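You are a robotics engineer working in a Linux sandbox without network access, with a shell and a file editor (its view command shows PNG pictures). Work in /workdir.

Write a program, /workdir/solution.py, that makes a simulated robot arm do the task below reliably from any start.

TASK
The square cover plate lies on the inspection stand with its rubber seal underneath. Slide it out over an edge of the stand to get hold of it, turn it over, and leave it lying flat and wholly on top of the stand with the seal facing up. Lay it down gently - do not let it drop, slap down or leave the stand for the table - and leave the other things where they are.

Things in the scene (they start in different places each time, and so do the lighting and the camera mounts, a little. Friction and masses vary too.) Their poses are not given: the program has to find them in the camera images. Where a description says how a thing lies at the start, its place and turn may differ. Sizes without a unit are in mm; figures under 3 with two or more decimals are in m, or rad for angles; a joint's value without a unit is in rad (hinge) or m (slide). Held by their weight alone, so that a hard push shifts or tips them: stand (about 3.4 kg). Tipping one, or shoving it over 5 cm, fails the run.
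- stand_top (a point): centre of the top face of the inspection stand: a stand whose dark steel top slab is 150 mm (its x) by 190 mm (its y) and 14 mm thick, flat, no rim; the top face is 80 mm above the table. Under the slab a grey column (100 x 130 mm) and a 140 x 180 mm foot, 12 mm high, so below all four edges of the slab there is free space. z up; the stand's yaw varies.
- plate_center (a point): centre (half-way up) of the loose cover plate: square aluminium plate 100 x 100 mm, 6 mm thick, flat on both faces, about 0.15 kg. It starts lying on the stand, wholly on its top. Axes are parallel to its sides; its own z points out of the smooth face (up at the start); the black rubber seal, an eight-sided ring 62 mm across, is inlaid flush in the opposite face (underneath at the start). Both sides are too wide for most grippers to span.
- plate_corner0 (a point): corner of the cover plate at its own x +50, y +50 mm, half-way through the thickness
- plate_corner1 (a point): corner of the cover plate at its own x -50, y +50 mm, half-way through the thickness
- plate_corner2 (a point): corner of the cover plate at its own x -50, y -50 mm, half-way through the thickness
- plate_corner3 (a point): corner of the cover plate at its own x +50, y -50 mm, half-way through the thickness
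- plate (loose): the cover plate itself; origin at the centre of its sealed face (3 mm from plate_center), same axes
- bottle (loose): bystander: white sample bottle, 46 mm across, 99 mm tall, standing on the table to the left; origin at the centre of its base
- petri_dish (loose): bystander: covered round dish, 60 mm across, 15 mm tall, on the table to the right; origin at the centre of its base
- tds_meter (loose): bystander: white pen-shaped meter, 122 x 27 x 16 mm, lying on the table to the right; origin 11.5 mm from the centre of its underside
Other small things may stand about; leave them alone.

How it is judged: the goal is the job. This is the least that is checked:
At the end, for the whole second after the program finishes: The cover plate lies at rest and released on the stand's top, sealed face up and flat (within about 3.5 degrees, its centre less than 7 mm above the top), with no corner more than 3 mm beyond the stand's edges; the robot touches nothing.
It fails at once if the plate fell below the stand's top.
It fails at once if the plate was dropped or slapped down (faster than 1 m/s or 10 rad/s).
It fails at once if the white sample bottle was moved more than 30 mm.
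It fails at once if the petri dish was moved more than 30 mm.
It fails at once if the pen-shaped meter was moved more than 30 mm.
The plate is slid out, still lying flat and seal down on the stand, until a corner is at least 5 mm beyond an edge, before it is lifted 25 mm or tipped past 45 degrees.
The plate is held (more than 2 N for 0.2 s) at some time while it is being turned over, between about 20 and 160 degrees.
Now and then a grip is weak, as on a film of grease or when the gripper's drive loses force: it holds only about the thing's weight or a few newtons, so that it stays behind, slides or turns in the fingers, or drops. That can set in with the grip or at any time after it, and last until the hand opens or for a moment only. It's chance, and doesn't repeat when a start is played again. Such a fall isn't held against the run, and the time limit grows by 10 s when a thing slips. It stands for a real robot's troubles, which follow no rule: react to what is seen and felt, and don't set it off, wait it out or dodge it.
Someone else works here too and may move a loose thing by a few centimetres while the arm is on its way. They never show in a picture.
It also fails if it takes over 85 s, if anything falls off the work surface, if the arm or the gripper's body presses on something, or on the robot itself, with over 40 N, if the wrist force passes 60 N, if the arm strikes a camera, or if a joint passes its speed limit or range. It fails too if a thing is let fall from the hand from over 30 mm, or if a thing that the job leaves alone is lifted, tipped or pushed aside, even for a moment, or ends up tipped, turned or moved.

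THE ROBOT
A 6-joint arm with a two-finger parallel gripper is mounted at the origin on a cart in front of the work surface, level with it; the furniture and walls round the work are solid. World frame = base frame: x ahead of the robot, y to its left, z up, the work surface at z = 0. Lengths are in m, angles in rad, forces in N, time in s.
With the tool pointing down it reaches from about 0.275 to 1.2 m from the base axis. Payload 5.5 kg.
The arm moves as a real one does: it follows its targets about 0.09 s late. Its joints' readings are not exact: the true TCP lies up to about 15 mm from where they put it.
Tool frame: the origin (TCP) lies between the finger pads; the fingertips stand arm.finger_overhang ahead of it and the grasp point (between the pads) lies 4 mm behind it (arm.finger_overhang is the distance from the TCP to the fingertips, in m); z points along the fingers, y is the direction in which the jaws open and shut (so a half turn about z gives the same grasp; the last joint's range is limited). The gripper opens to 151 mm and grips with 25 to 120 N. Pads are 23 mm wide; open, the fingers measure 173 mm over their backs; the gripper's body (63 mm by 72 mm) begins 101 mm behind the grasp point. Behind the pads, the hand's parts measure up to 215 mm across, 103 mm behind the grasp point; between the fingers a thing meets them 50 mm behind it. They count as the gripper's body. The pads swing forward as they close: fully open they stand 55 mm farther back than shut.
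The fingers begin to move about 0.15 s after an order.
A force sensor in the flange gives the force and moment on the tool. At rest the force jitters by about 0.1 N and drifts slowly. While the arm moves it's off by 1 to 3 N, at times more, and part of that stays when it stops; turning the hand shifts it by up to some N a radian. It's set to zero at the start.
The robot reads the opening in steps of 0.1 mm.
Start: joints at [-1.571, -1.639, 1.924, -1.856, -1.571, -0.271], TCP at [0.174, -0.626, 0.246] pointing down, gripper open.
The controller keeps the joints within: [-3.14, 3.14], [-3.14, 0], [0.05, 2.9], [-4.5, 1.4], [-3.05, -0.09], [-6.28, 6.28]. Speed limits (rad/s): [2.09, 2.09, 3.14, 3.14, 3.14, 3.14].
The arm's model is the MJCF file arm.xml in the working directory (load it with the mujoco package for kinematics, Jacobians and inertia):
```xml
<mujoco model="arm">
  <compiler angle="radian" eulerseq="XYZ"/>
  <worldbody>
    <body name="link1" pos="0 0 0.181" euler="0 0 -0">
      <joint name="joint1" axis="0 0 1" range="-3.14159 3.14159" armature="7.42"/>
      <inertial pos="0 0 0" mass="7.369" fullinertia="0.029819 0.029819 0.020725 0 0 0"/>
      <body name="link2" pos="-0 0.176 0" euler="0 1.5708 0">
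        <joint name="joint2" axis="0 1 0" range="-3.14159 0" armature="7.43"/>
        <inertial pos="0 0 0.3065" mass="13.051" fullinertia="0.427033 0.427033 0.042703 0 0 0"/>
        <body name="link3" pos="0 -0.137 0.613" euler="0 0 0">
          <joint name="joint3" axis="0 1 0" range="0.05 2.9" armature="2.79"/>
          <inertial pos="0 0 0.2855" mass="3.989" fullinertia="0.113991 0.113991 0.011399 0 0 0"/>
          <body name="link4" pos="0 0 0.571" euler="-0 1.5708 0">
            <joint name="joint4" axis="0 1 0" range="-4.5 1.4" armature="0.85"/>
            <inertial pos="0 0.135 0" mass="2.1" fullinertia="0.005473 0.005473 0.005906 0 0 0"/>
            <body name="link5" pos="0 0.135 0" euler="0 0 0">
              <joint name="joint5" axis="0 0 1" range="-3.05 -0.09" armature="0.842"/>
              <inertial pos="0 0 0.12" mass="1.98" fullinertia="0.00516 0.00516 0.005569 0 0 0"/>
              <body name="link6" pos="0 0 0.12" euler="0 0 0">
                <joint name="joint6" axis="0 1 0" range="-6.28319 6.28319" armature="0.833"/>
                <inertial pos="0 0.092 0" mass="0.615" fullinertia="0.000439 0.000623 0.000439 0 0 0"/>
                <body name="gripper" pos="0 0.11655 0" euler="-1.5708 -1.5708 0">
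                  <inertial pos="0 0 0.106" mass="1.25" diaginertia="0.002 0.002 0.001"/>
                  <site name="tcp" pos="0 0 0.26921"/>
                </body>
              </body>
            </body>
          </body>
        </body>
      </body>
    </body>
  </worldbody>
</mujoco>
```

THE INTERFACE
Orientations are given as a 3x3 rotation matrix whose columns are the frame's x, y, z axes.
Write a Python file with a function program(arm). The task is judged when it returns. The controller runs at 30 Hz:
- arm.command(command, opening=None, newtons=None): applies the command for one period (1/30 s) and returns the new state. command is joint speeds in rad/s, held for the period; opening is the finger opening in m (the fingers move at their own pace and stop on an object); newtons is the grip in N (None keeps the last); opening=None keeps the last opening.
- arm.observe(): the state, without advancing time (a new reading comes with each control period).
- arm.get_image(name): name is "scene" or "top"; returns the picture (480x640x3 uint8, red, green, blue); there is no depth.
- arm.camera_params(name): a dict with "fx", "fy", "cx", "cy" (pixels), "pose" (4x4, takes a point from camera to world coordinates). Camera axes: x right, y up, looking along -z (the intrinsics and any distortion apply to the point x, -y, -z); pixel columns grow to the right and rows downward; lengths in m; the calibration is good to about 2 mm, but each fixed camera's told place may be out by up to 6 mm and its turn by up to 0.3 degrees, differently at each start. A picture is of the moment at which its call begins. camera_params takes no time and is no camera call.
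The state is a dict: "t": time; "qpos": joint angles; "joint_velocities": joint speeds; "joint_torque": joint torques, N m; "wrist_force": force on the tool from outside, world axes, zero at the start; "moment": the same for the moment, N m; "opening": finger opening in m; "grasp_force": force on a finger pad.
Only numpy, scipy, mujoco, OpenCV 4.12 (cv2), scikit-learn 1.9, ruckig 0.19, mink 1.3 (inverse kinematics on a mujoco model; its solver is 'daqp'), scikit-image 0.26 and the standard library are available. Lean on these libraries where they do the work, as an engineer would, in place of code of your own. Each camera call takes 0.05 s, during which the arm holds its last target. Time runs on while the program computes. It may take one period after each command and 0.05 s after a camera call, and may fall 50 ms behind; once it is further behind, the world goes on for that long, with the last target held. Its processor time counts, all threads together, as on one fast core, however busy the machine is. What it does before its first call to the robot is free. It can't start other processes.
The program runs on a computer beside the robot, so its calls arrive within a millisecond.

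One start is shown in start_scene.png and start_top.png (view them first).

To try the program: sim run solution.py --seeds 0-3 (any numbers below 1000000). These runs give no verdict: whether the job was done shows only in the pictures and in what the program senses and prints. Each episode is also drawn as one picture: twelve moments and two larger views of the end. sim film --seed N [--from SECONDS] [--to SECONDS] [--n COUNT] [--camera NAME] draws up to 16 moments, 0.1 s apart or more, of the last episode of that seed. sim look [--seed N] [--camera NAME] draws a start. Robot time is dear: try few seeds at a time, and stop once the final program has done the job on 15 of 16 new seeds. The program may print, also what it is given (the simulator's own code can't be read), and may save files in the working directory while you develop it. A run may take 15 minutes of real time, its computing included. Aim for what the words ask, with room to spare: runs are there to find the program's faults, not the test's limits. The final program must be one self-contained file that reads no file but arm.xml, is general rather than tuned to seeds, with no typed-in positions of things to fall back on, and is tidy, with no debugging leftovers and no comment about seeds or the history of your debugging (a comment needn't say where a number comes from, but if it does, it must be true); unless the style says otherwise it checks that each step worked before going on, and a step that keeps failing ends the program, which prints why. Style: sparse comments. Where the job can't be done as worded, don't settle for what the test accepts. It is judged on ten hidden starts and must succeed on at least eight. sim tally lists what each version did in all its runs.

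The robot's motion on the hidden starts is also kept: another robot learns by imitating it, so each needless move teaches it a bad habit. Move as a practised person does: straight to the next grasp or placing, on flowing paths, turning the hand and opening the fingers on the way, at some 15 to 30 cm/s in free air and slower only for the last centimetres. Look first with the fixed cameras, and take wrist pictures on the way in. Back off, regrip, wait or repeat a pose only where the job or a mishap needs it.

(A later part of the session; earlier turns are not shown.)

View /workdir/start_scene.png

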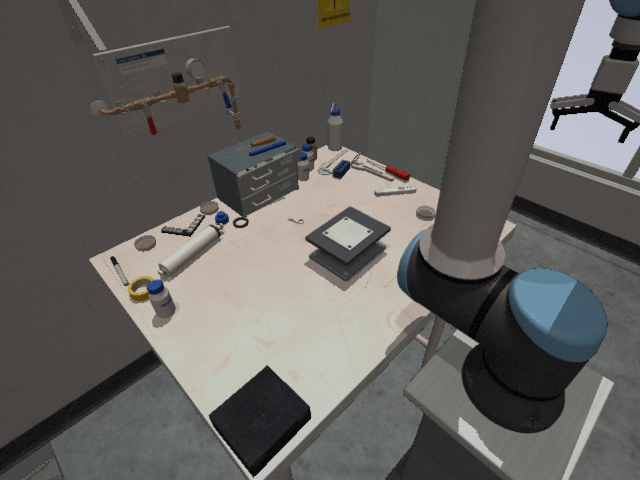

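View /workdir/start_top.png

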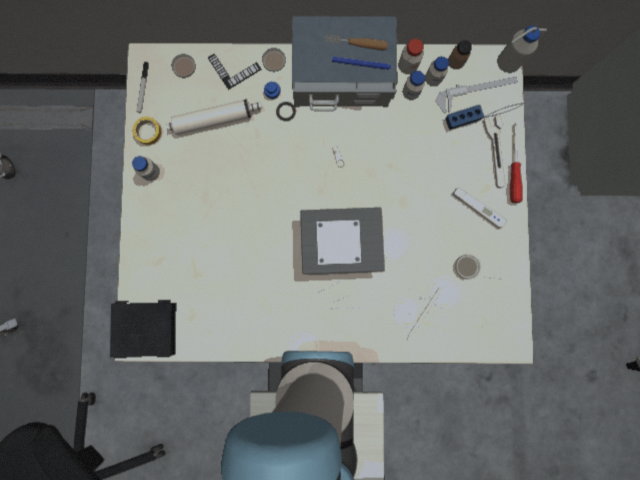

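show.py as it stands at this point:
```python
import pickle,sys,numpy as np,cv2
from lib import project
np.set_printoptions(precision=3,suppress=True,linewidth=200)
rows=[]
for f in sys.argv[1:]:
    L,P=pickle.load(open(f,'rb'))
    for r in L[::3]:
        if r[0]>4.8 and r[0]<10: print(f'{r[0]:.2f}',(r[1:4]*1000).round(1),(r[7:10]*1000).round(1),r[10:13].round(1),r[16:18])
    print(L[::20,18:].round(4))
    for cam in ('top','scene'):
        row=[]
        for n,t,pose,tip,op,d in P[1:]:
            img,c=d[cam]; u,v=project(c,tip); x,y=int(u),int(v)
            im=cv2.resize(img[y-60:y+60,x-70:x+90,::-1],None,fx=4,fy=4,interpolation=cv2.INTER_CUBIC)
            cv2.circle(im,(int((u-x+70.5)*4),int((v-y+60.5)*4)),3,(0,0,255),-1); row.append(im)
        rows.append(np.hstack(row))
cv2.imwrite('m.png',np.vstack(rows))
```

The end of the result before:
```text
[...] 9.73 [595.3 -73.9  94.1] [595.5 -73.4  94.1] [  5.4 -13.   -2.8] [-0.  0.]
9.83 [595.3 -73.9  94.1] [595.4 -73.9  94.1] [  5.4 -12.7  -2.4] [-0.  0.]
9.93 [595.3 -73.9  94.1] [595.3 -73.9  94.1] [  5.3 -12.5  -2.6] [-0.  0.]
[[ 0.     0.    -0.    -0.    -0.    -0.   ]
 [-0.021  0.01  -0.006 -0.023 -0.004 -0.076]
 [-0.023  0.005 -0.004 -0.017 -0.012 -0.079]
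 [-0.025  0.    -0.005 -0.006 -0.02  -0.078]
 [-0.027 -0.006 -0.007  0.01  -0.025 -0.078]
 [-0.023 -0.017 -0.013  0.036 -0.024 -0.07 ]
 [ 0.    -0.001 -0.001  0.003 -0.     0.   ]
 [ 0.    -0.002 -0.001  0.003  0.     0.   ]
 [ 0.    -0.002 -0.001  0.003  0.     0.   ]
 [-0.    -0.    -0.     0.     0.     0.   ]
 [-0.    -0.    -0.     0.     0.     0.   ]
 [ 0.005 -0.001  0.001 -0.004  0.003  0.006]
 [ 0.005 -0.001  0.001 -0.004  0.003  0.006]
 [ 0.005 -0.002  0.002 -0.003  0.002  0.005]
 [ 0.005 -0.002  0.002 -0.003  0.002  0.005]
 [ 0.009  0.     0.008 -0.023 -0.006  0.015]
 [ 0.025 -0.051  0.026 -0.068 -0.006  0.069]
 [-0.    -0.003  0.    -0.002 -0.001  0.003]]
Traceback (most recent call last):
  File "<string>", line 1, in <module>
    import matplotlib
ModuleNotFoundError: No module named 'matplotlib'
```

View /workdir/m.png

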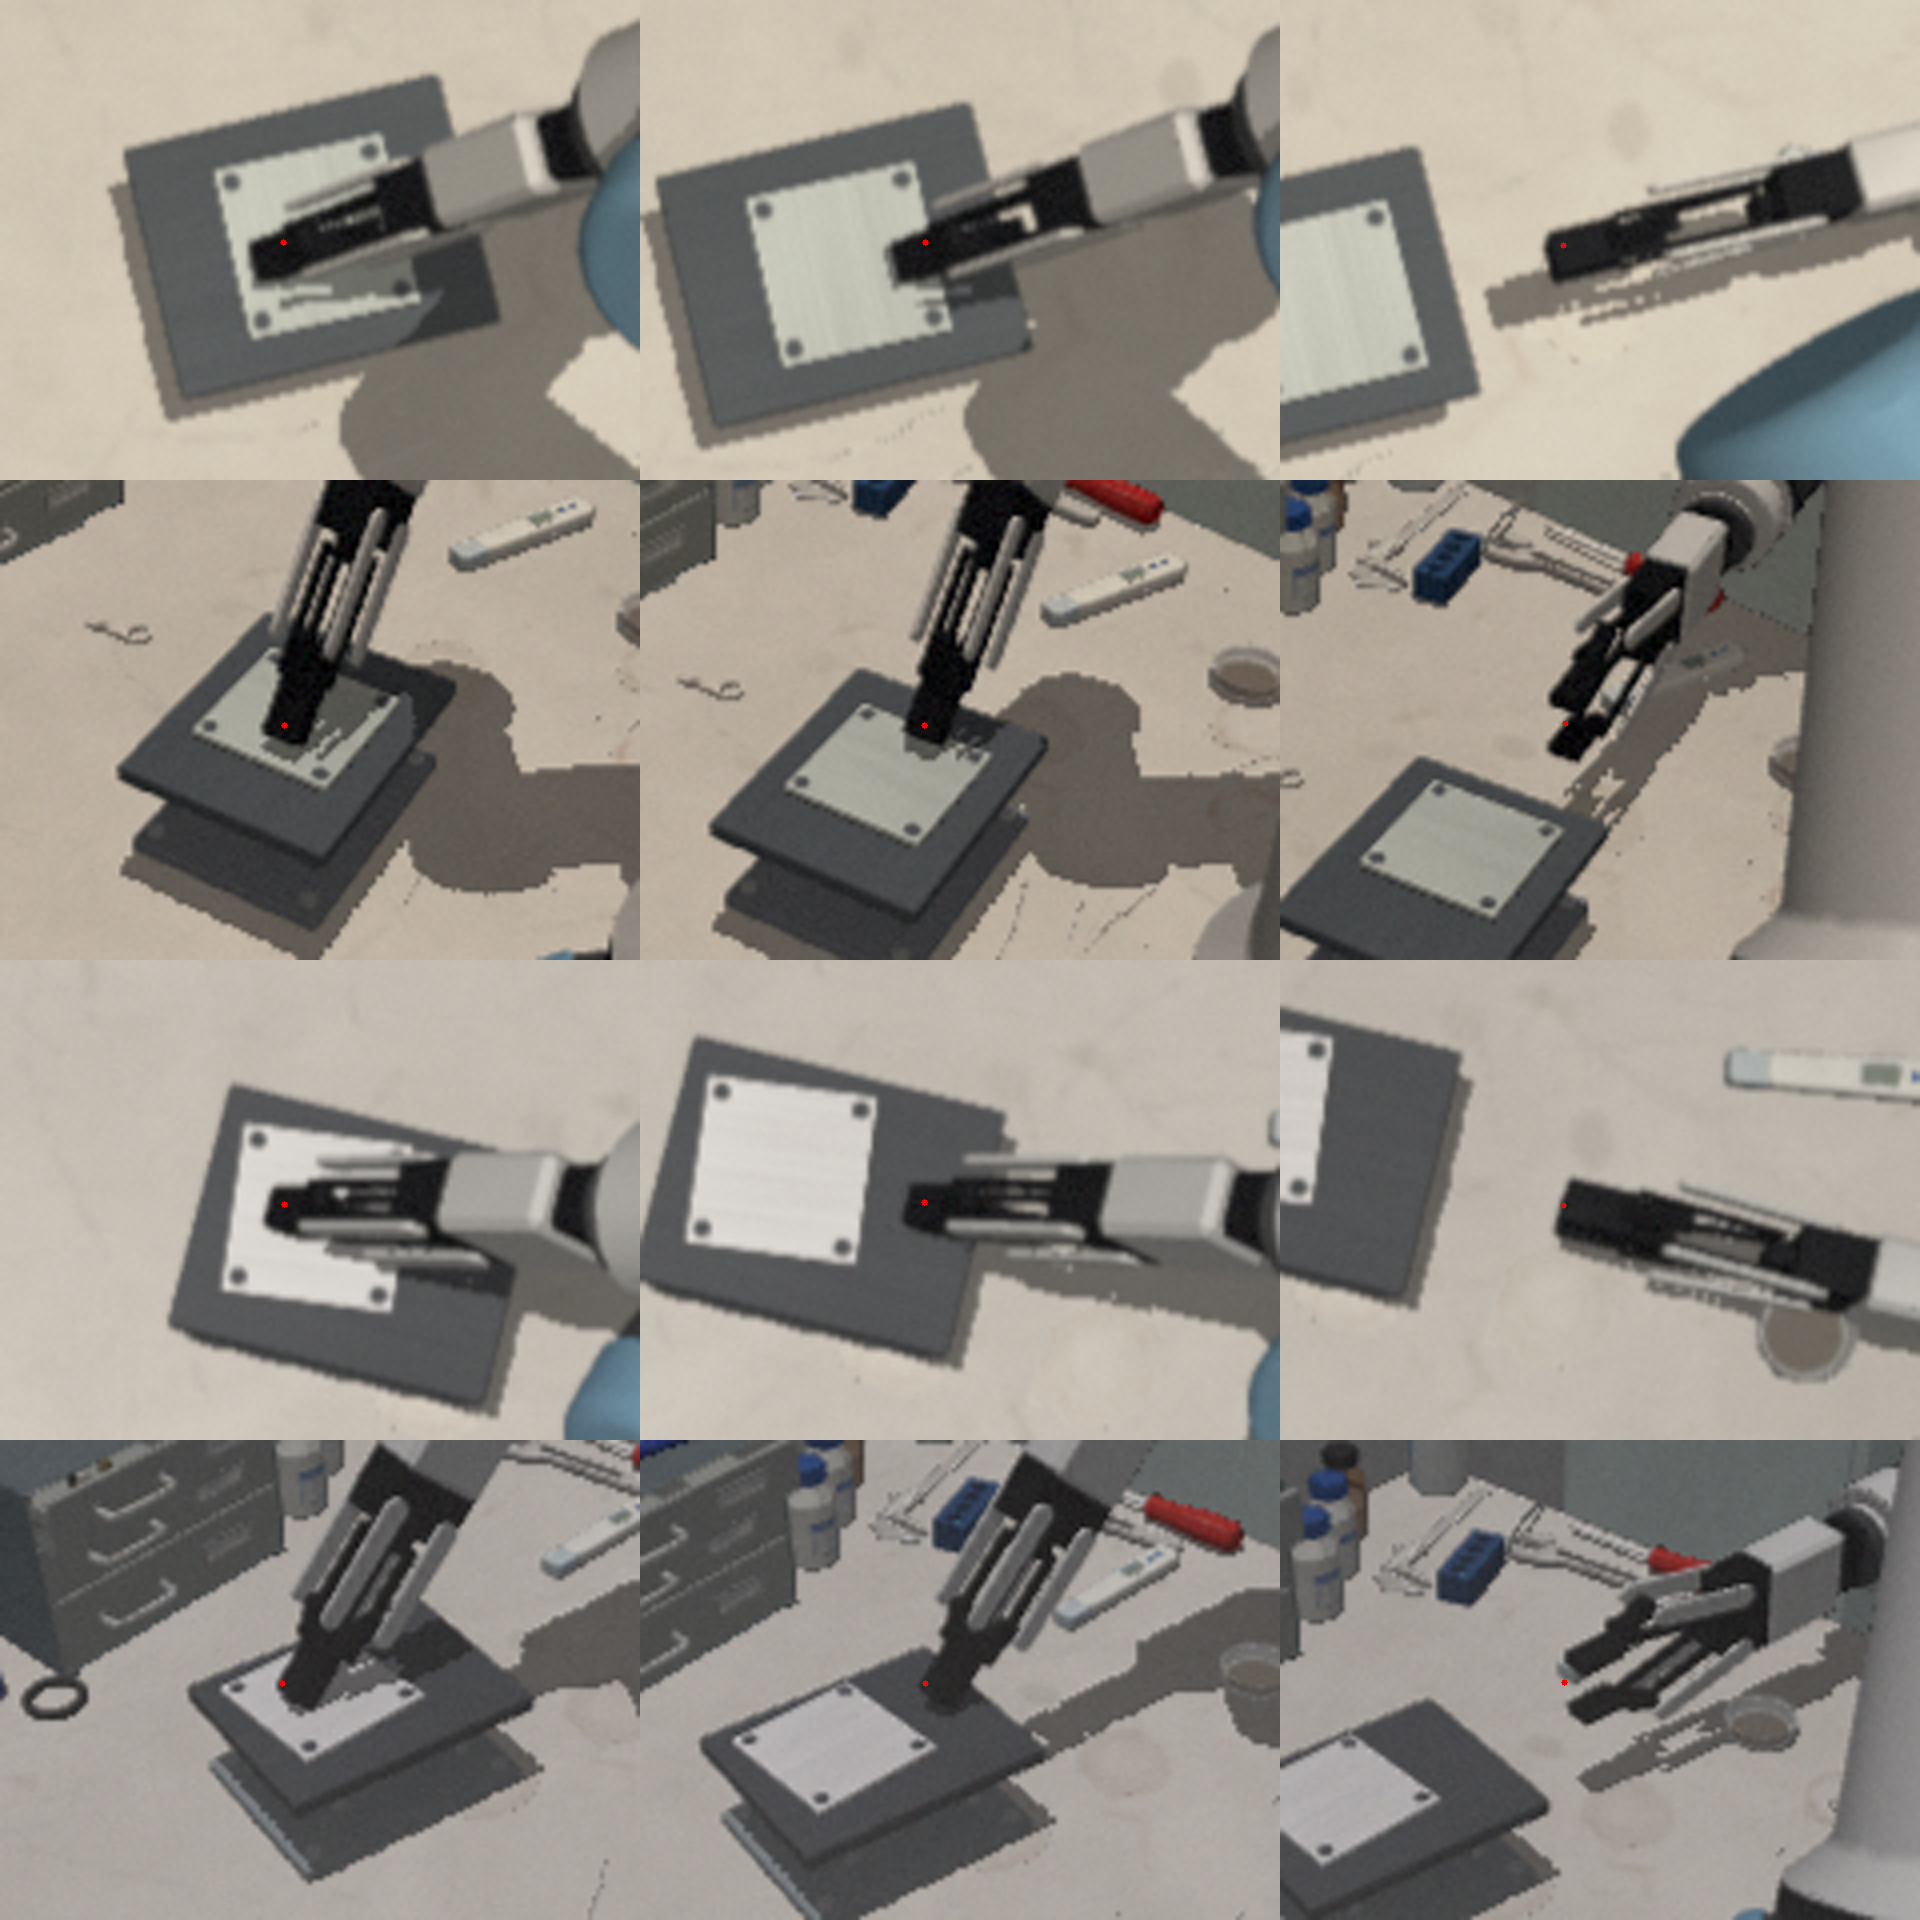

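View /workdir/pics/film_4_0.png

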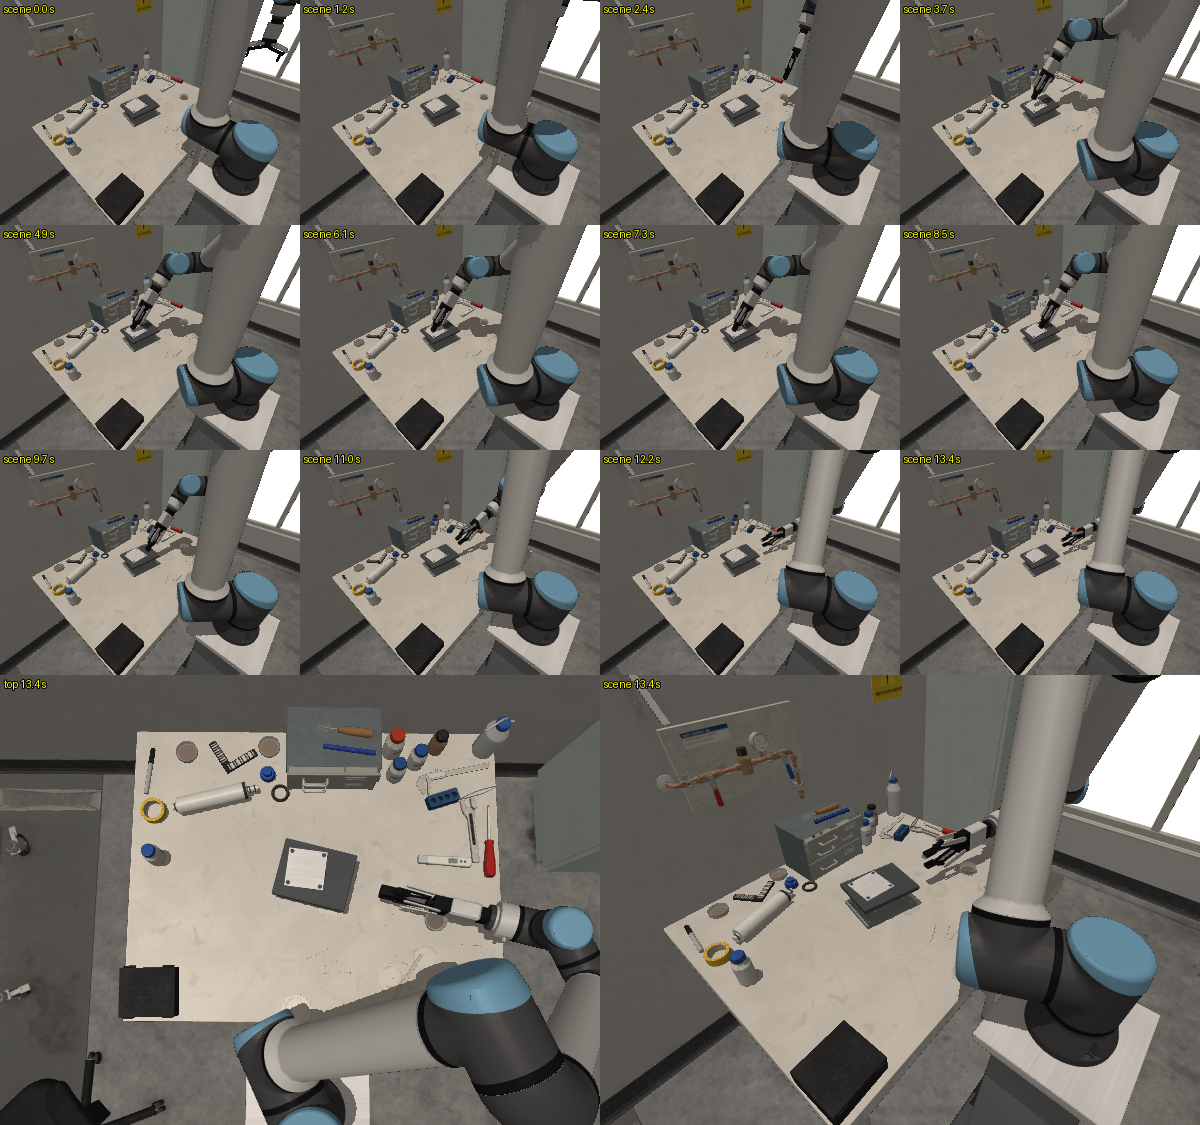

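```bash
cd /workdir; cat lib.py > probe2.py; cat >> probe2.py <<'E'
import pickle,time
def back(w): return 0.08-np.sqrt(0.08**2-w*w/4)
def program(arm):
    H=Hand(arm); H.snap('start')
    try:
        plate,stand=quick(*H.pics[0][-1]['top']); print(plate,stand)
        h=np.pi/2+plate[2]; u=np.array([np.cos(h),np.sin(h)])
        p=np.r_[plate[:2],0.10-back(.14),h,np.pi/2,-np.pi]
        H.move(p+[0,0,.12,0,0,0],p,end=0.015,opening=0.14); H.snap('above')
        def touch():
            for i in range(150):
                H.step(H.pose-[0,0,0.008*DT,0,0,0])
                if H.state['grasp_force']>0.5: break
            print('touch',H.state['opening'],H.tip()[2],H.tip()[2]+back(H.state['opening']),H.state['grasp_force'],H.state['wrist_force'],H.state['t'])
            H.move(H.pose+[0,0,0.004,0,0,0])
        touch()
        w=.14
        for w1 in (.125,.112,.1005):
            z=H.pose[2]+back(w)
            for w in np.linspace(w,w1,11)[1:]:
                q=H.pose.copy(); q[2]=z-back(w); H.step(q,w,25)
            H.hold(.3); touch()
        H.snap('caged')
        H.move(H.pose+[0,0,-0.001,0,0,0])
        tgt=stand[:2]-0.065*rot2(stand[2])[:,1]
        H.move(np.r_[tgt,H.pose[2],np.pi/2+stand[2],H.pose[4:]],speed=0.08); H.hold(.1)
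        H.snap('slid'); H.hold(.3,.11)
        z=H.pose[2]+back(.1)
        H.move(np.r_[H.pose[:2],z+0.01,H.pose[3:]])
        for w in (.04,0.):
            H.hold(.7,w); touch()
        H.snap('end')
    finally:
        pickle.dump((np.array(H.log),H.pics),open(f'd/p2_{plate[0]:.3f}.pkl','wb'))
E
sim run probe2.py --seeds 2; sed -i 's/if r\[0\]>4.8 and r\[0\]<10/if 0/; s/    print(L.*//' show.py; python show.py d/p2_*; python -c "
import pickle,glob,numpy as np
np.set_printoptions(precision=4,suppress=True,linewidth=200)
L,P=pickle.load(open(glob.glob('d/p2_*')[0],'rb'))
for r in L:
    if 5.5<r[0]<12: print(f'{r[0]:.2f}',(r[[3,9,16]]*1000).round(1),r[10:13].round(1),r[17].round(1))
"
```

View /workdir/m.png

```text
seed 2: ran (18.33 s)
  peaks (forces smoothed over 0.04 s; joint_speed as a share of its limit): {'wrist_N': 25.4, 'joint_speed': 0.32}
  printed:
    [ 0.48359021  0.07608521 -0.08942549] [ 0.48341971  0.0477628  -0.20482625]
    touch 0.140066 0.04480023284537389 0.08613010340416306 3.475840570154105 [-2.87434055  2.73708095  6.93018025] 5.6667
    touch 0.12496199999999999 0.056281670417670425 0.08632043905774495 5.514318077694043 [-5.75999583  3.33515642 11.20380965] 7.1333
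    touch 0.111982 0.06371158603849603 0.08657133823539317 3.7776340125856223 [-2.93188273  2.61928373  7.12501955] 8.6
    touch 0.100536 0.07220556297780739 0.08997110165612485 0.5465796031057835 [-0.42908516  0.98200604  0.58584369] 9.6333
    touch 0.040001999999999996 0.09036979478584317 0.09291038606746992 5.190364307491109 [-4.70442742  4.07690423 10.91205794] 15.3667
    touch 0.0 0.09321165241785634 0.09321165241785634 1.0722596767300274 [-0.41122257  2.30239618  2.04731443] 16.5667
seed 2 drawn, picture: /workdir/pics/film_5_2.png
1 run
5.53 [ 45.1  45.8 139.9] [-0.7  2.4  0.5] 0.0
5.57 [ 44.9  45.5 139.9] [-0.5  2.4  0.4] 0.0
5.60 [ 44.6  45.3 139.9] [-0.5  2.6  0.4] 0.0
5.63 [ 44.3  45.  139.9] [-0.6  2.3  0.5] 0.0
5.67 [ 44.1  44.8 140.1] [-2.9  2.7  6.9] 3.5
5.70 [ 44.1  44.6 140.1] [-10.1   4.3  18.9] 9.2
5.73 [ 44.2  44.6 140.1] [-13.    4.7  23. ] 11.2
5.77 [ 44.5  44.7 140.1] [-12.6   4.2  21.6] 10.5
5.80 [ 45.   44.7 140.1] [-8.8  3.7 14.5] 7.0
5.83 [ 45.7  44.8 140.1] [-2.7  2.8  3.8] 1.7
5.87 [ 46.4  45.1 139.9] [-0.5  1.8  0.1] 0.0
5.90 [ 47.1  45.5 139.9] [-0.4  2.2  0.2] 0.0
5.93 [ 47.6  46.1 139.9] [-0.7  1.9 -0. ] 0.0
5.97 [ 47.9  46.7 139.9] [-0.7  2.4  0.3] 0.0
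6.00 [ 48.   47.2 139.9] [-0.3  2.3  0.1] 0.0
6.03 [ 48.1  47.6 139.9] [-0.6  2.7  0.5] 0.0
6.07 [ 49.4  47.9 139.9] [-0.3  2.4 -0.1] 0.0
6.10 [ 50.7  48.3 139.9] [-0.4  2.6 -0.8] 0.0
6.13 [ 51.9  49.1 139.9] [-0.4  2.3 -0.7] 0.0
6.17 [ 53.   50.1 139.9] [-0.3  2.3 -0.2] 0.0
6.20 [ 54.2  51.2 139. ] [ 0.3  2.5 -0.7] 0.0
6.23 [ 55.3  52.4 137.6] [ 0.   2.1 -0.5] 0.0
6.27 [ 56.3  53.5 136.1] [ 0.1  1.4 -0.5] 0.0
6.30 [ 57.3  54.6 134.5] [ 0.5  1.8 -0.7] 0.0
6.33 [ 58.3  55.7 133.1] [ 0.1  2.2 -0.7] 0.0
6.37 [ 59.3  56.7 131.6] [-0.2  2.7 -0.6] 0.0
6.40 [ 59.3  57.7 130. ] [-0.7  2.  -0.3] 0.0
6.43 [ 59.3  58.5 128.6] [-0.   2.2  0.1] 0.0
6.47 [ 59.3  59.  127.1] [-0.4  2.4  0.1] 0.0
6.50 [ 59.3  59.2 125.6] [-0.6  2.  -0.6] 0.0
6.53 [ 59.3  59.3 125.1] [-0.2  2.  -0.3] 0.0
6.57 [ 59.3  59.3 125. ] [-0.7  2.3 -0.5] 0.0
6.60 [ 59.3  59.3 125. ] [-0.9  1.9 -0.5] 0.0
6.63 [ 59.3  59.3 125. ] [-0.7  2.2 -0.5] 0.0
6.67 [ 59.3  59.3 125. ] [-0.8  2.1 -0.4] 0.0
6.70 [ 59.   59.3 125. ] [-0.5  2.1 -0.3] 0.0
6.73 [ 58.7  59.2 125. ] [-0.5  2.2 -0.3] 0.0
6.77 [ 58.5  59.1 125. ] [-0.2  2.3 -0.4] 0.0
6.80 [ 58.2  58.9 125. ] [-0.1  2.3 -0.4] 0.0
6.83 [ 57.9  58.6 125. ] [-0.3  2.3  0. ] 0.0
6.87 [ 57.7  58.4 125. ] [-0.2  2.2  0.2] 0.0
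6.90 [ 57.4  58.1 125. ] [-0.4  2.3 -0. ] 0.0
6.93 [ 57.1  57.8 125. ] [-0.3  2.2  0.2] 0.0
6.97 [ 56.9  57.6 125. ] [-0.3  2.2 -0. ] 0.0
7.00 [ 56.6  57.3 125. ] [-0.2  2.3  0. ] 0.0
7.03 [ 56.3  57.1 125. ] [-0.5  2.4  0.1] 0.0
7.07 [ 56.1  56.8 125. ] [-0.4  2.1  0.1] 0.0
7.10 [ 55.8  56.5 125. ] [-0.7  2.3  0.4] 0.2
7.13 [ 55.5  56.3 125. ] [-5.8  3.3 11.2] 5.5
7.17 [ 55.6  56.2 125.1] [-11.9   4.4  21.2] 10.6
7.20 [ 55.7  56.2 125.1] [-14.5   4.5  25. ] 12.4
7.23 [ 56.   56.2 125.1] [-14.    4.3  23.3] 11.5
7.27 [ 56.5  56.3 125.1] [-10.3   4.   16.4] 8.1
7.30 [ 57.2  56.4 125.1] [-3.9  3.   5.1] 2.5
7.33 [ 57.9  56.6 125. ] [-0.6  2.5 -0.5] 0.0
7.37 [ 58.6  57.  125. ] [-0.7  2.6 -0.1] 0.0
7.40 [ 59.1  57.6 125. ] [-0.6  2.4 -0.1] 0.0
7.43 [ 59.4  58.2 125. ] [-0.3  2.1  0.2] 0.0
7.47 [ 59.5  58.7 125. ] [-0.4  2.3  0.1] 0.0
7.50 [ 59.5  59.1 125. ] [-0.4  2.3  0.1] 0.0
7.53 [ 60.3  59.4 125. ] [-0.1  2.1 -0.1] 0.0
7.57 [ 61.1  59.7 125. ] [-0.6  2.3 -0.3] 0.0
7.60 [ 61.9  60.1 125. ] [-0.4  2.3 -0.2] 0.0
7.63 [ 62.6  60.8 125. ] [-0.4  2.1 -0.5] 0.0
7.67 [ 63.4  61.5 124.1] [-0.1  2.3 -0.5] 0.0
7.70 [ 64.1  62.2 122.8] [-0.2  2.5 -0.8] 0.0
7.73 [ 64.8  62.9 121.5] [-0.3  2.1 -0.8] 0.0
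7.77 [ 65.4  63.6 120.2] [-0.6  2.4 -0.6] 0.0
7.80 [ 66.1  64.4 118.9] [-0.5  2.3 -0.4] 0.0
7.83 [ 66.7  65.  117.6] [-0.4  1.7 -0.5] 0.0
7.87 [ 66.7  65.7 116.3] [-0.8  2.3 -0.2] 0.0
7.90 [ 66.7  66.2 115. ] [-0.8  2.  -0.3] 0.0
7.93 [ 66.7  66.5 113.8] [-0.4  1.9 -0.1] 0.0
7.97 [ 66.7  66.7 112.5] [-0.1  2.  -0.1] 0.0
8.00 [ 66.7  66.8 112.1] [-0.1  2.  -0.2] 0.0
8.03 [ 66.7  66.8 112. ] [-0.3  2.1  0. ] 0.0
8.07 [ 66.7  66.8 112. ] [-0.3  2.4 -0.1] 0.0
8.10 [ 66.7  66.7 112. ] [-0.2  2.   0.1] 0.0
8.13 [ 66.7  66.8 112. ] [-0.3  2.1 -0.2] 0.0
8.17 [ 66.5  66.7 112. ] [-0.2  2.  -0.1] 0.0
8.20 [ 66.2  66.7 112. ] [-0.1  2.2  0.2] 0.0
8.23 [ 65.9  66.5 112. ] [-0.3  2.2  0.1] 0.0
8.27 [ 65.7  66.3 112. ] [-0.5  2.4 -0.2] 0.0
8.30 [ 65.4  66.1 112. ] [-0.4  2.4 -0. ] 0.0
8.33 [ 65.1  65.8 112. ] [-0.3  2.1 -0.3] 0.0
8.37 [ 64.9  65.6 112. ] [-0.4  2.3 -0. ] 0.0
8.40 [ 64.6  65.3 112. ] [-0.1  2.3 -0.1] 0.0
8.43 [ 64.3  65.  112. ] [-0.1  2.  -0. ] 0.0
8.47 [ 64.1  64.8 112. ] [ 0.3  2.  -0. ] 0.0
8.50 [ 63.8  64.5 112. ] [ 0.1  2.  -0.1] 0.0
8.53 [ 63.5  64.2 112. ] [-0.2  2.4  0.2] 0.0
8.57 [ 63.3  64.  112. ] [-0.1  2.  -0.1] 0.0
8.60 [ 63.   63.7 112. ] [-2.9  2.6  7.1] 3.8
8.63 [ 63.   63.6 112. ] [-9.9  3.7 18. ] 9.0
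8.67 [ 63.1  63.6 112. ] [-12.3   4.   21.6] 10.8
8.70 [ 63.4  63.6 112. ] [-11.7   3.9  20. ] 10.0
8.73 [ 64.   63.7 112. ] [-8.2  3.4 13. ] 6.7
8.77 [ 64.6  63.8 112. ] [-2.7  2.5  2.9] 1.7
8.80 [ 65.4  64.1 112. ] [-0.1  1.9 -0.3] 0.0
8.83 [ 66.   64.5 112. ] [-0.3  1.7  0.1] 0.0
8.87 [ 66.6  65.  112. ] [-0.1  2.3  0.3] 0.0
8.90 [ 66.9  65.7 112. ] [ 0.1  2.4 -0.1] 0.0
8.93 [ 67.   66.2 112. ] [ 0.1  2.4 -0.1] 0.0
8.97 [ 67.   66.6 112. ] [-0.2  2.2 -0.2] 0.0
9.00 [ 67.6  66.8 112. ] [-0.2  2.3 -0.2] 0.0
9.03 [ 68.1  67.1 112. ] [-0.5  2.4 -0.7] 0.0
9.07 [ 68.6  67.4 112. ] [-0.2  2.  -0.4] 0.0
9.10 [ 69.2  67.9 112. ] [-0.3  2.3 -0.3] 0.0
9.13 [ 69.7  68.4 111.2] [-0.2  1.9 -0.7] 0.0
9.17 [ 70.2  68.9 110.1] [-0.2  1.7 -0.5] 0.0
9.20 [ 70.7  69.4 108.9] [-0.2  2.3 -0.8] 0.0
9.23 [ 71.2  69.9 107.9] [-0.2  2.2 -0.5] 0.0
9.27 [ 71.6  70.4 106.7] [-0.1  2.1 -0.5] 0.0
9.30 [ 72.1  70.9 105.5] [-0.1  2.  -0.6] 0.0
9.33 [ 72.1  71.4 104.3] [-0.2  2.1 -0.3] 0.0
9.37 [ 72.1  71.7 103.2] [-0.6  1.4  0.5] 0.4
9.40 [ 72.1  72.  102.1] [-0.3  2.2  0.4] 0.2
9.43 [ 72.1  72.1 100.9] [0.1 2.7 0.4] 0.1
9.47 [ 72.1  72.2 100.5] [-0.5  1.1  0.6] 0.6
9.50 [ 72.1  72.2 100.5] [-0.2  1.2  0.3] 0.6
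9.53 [ 72.1  72.2 100.5] [-0.3  0.9  0.6] 0.6
9.57 [ 72.1  72.2 100.5] [-0.2  1.3  0.5] 0.5
9.60 [ 72.1  72.2 100.5] [-0.3  1.   0.4] 0.5
9.63 [ 71.8  72.2 100.5] [-0.4  1.   0.6] 0.5
9.67 [ 71.9  72.1 100.5] [-0.4  1.3  0.5] 0.5
9.70 [ 72.   72.1 100.5] [-0.4  1.   0.4] 0.6
9.73 [ 72.3  72.  100.5] [-0.4  0.9  0.2] 0.6
9.77 [ 72.8  72.1 100.5] [-0.1  1.8 -0.7] 0.2
9.80 [ 73.5  72.3 100.5] [-0.4  1.5 -0.8] 0.3
9.83 [ 74.2  72.6 100.5] [-0.3  1.6 -0.8] 0.3
9.87 [ 74.9  73.2 100.5] [-0.5  1.8 -0.8] 0.3
9.90 [ 75.4  73.8 100.5] [-0.5  1.6 -0.8] 0.2
9.93 [ 75.7  74.5 100.5] [-0.5  1.4 -0.7] 0.2
9.97 [ 75.8  75.  100.5] [-0.5  1.9  0.1] 0.0
10.00 [ 75.8  75.4 100.5] [-0.5  2.2  0.2] 0.0
10.13 [ 75.8  75.9 100.5] [-0.3  2.1 -0.4] 0.0
10.17 [ 75.7  75.9 100.5] [-0.3  2.2 -0.3] 0.0
10.20 [ 75.5  75.8 100.5] [-0.4  2.1 -0.1] 0.0
10.23 [ 75.2  75.7 100.5] [-0.5  2.  -0.3] 0.0
10.27 [ 75.   75.6 100.5] [-0.2  1.9 -0.4] 0.0
10.30 [ 74.9  75.4 100.5] [-0.1  2.  -0.6] 0.0
10.33 [ 74.8  75.2 100.5] [-0.2  2.2 -0.5] 0.0
10.37 [ 74.8  75.  100.5] [-0.3  2.1 -0.3] 0.0
10.40 [ 74.8  74.9 100.5] [-0.5  2.2 -0.3] 0.0
10.43 [ 74.8  74.9 100.5] [-0.2  2.3 -0.1] 0.0
10.47 [ 74.8  74.9 100.5] [-0.4  2.4 -0.3] 0.0
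10.50 [ 74.8  74.8 100.5] [-0.4  2.7 -0.2] 0.0
10.53 [ 74.8  74.8 100.5] [-0.1  4.  -0.4] 0.5
10.57 [ 74.8  74.8 100.5] [-0.   3.9 -0.5] 0.4
10.60 [ 74.8  74.8 100.5] [-0.2  4.  -0.1] 0.4
10.63 [ 74.8  74.9 100.5] [ 0.   3.9 -1.1] 0.4
10.67 [ 74.8  74.8 100.5] [ 0.4  4.2 -0.6] 0.4
10.70 [ 74.8  74.8 100.5] [ 0.6  4.7 -0.1] 0.4
10.73 [ 74.8  74.9 100.5] [-0.3  3.6 -0.3] 0.4
10.77 [ 74.8  74.8 100.5] [ 0.2  3.4 -0.1] 0.4
10.80 [ 74.8  74.9 100.5] [-0.4  3.1  0.5] 0.4
10.83 [ 74.8  74.9 100.5] [-0.5  2.5  0.2] 0.4
10.87 [ 74.8  74.9 100.5] [-0.3  3.  -0.1] 0.4
10.90 [ 74.8  74.9 100.5] [0.1 3.1 0.8] 0.4
10.93 [ 74.8  74.8 100.5] [-0.2  3.1  0.1] 0.4
10.97 [ 74.8  74.8 100.5] [-0.2  3.8 -0. ] 0.4
11.00 [ 74.8  74.9 100.5] [-0.   3.2 -0.2] 0.4
11.03 [ 74.8  74.9 100.5] [-0.2  3.2 -0.1] 0.4
11.07 [ 74.8  74.9 100.5] [-0.7  3.1  0.5] 0.4
11.10 [ 74.8  74.9 100.5] [-1.1  3.   0.8] 0.4
11.13 [ 74.8  74.9 100.5] [-0.4  4.   1.9] 1.0
11.17 [ 74.8  74.9 100.5] [-0.5  3.8  1.6] 0.7
11.20 [ 74.8  74.9 100.5] [-0.   3.7  2. ] 0.7
11.23 [ 74.8  74.9 100.5] [-0.4  3.3  1.4] 0.7
11.27 [ 74.8  75.  100.5] [-0.   3.6  1.2] 0.7
11.30 [ 74.8  74.9 100.5] [-0.4  3.4  1.6] 0.6
11.33 [ 74.8  74.9 100.5] [-0.9  3.   0.7] 0.6
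11.37 [ 74.8  74.9 100.5] [-0.4  2.6  1. ] 0.6
11.40 [ 74.8  74.9 100.5] [-0.1  2.9  1.6] 0.6
11.43 [ 74.8  74.9 100.5] [0.2 3.9 1.4] 0.6
11.47 [ 74.8  74.9 100.5] [0.2 3.1 1.1] 0.6
11.50 [ 74.8  74.9 100.5] [-0.3  3.1  0.9] 0.6
11.53 [ 74.8  74.9 100.5] [0.1 3.2 0.8] 0.6
11.57 [ 74.8  74.9 100.5] [-0.1  3.   0.7] 0.5
11.60 [ 74.8  74.9 100.5] [-0.3  3.1  1. ] 0.5
11.63 [ 74.8  74.9 100.5] [-0.2  3.4  0.5] 0.5
11.67 [ 74.8  74.9 100.5] [0.1 3.  0.5] 0.5
11.70 [ 74.8  74.9 100.5] [-0.1  3.   1. ] 0.5
11.73 [ 74.8  74.9 100.5] [0.1 3.2 1. ] 0.5
11.77 [ 74.8  74.9 100.5] [-0.   2.8  1.5] 0.5
11.80 [ 74.8  74.9 100.5] [-0.5  2.6  1.5] 0.5
11.83 [ 74.8  74.9 100.5] [0.  1.9 1.2] 0.4
11.87 [ 74.8  74.9 100.5] [0.2 2.3 1. ] 0.4
11.90 [ 74.8  74.9 100.5] [-0.2  2.5  1.3] 0.4
11.93 [ 74.8  74.9 100.5] [0.1 2.8 1.3] 0.4
11.97 [ 74.8  74.9 100.5] [-0.   2.9  1.2] 0.5
```

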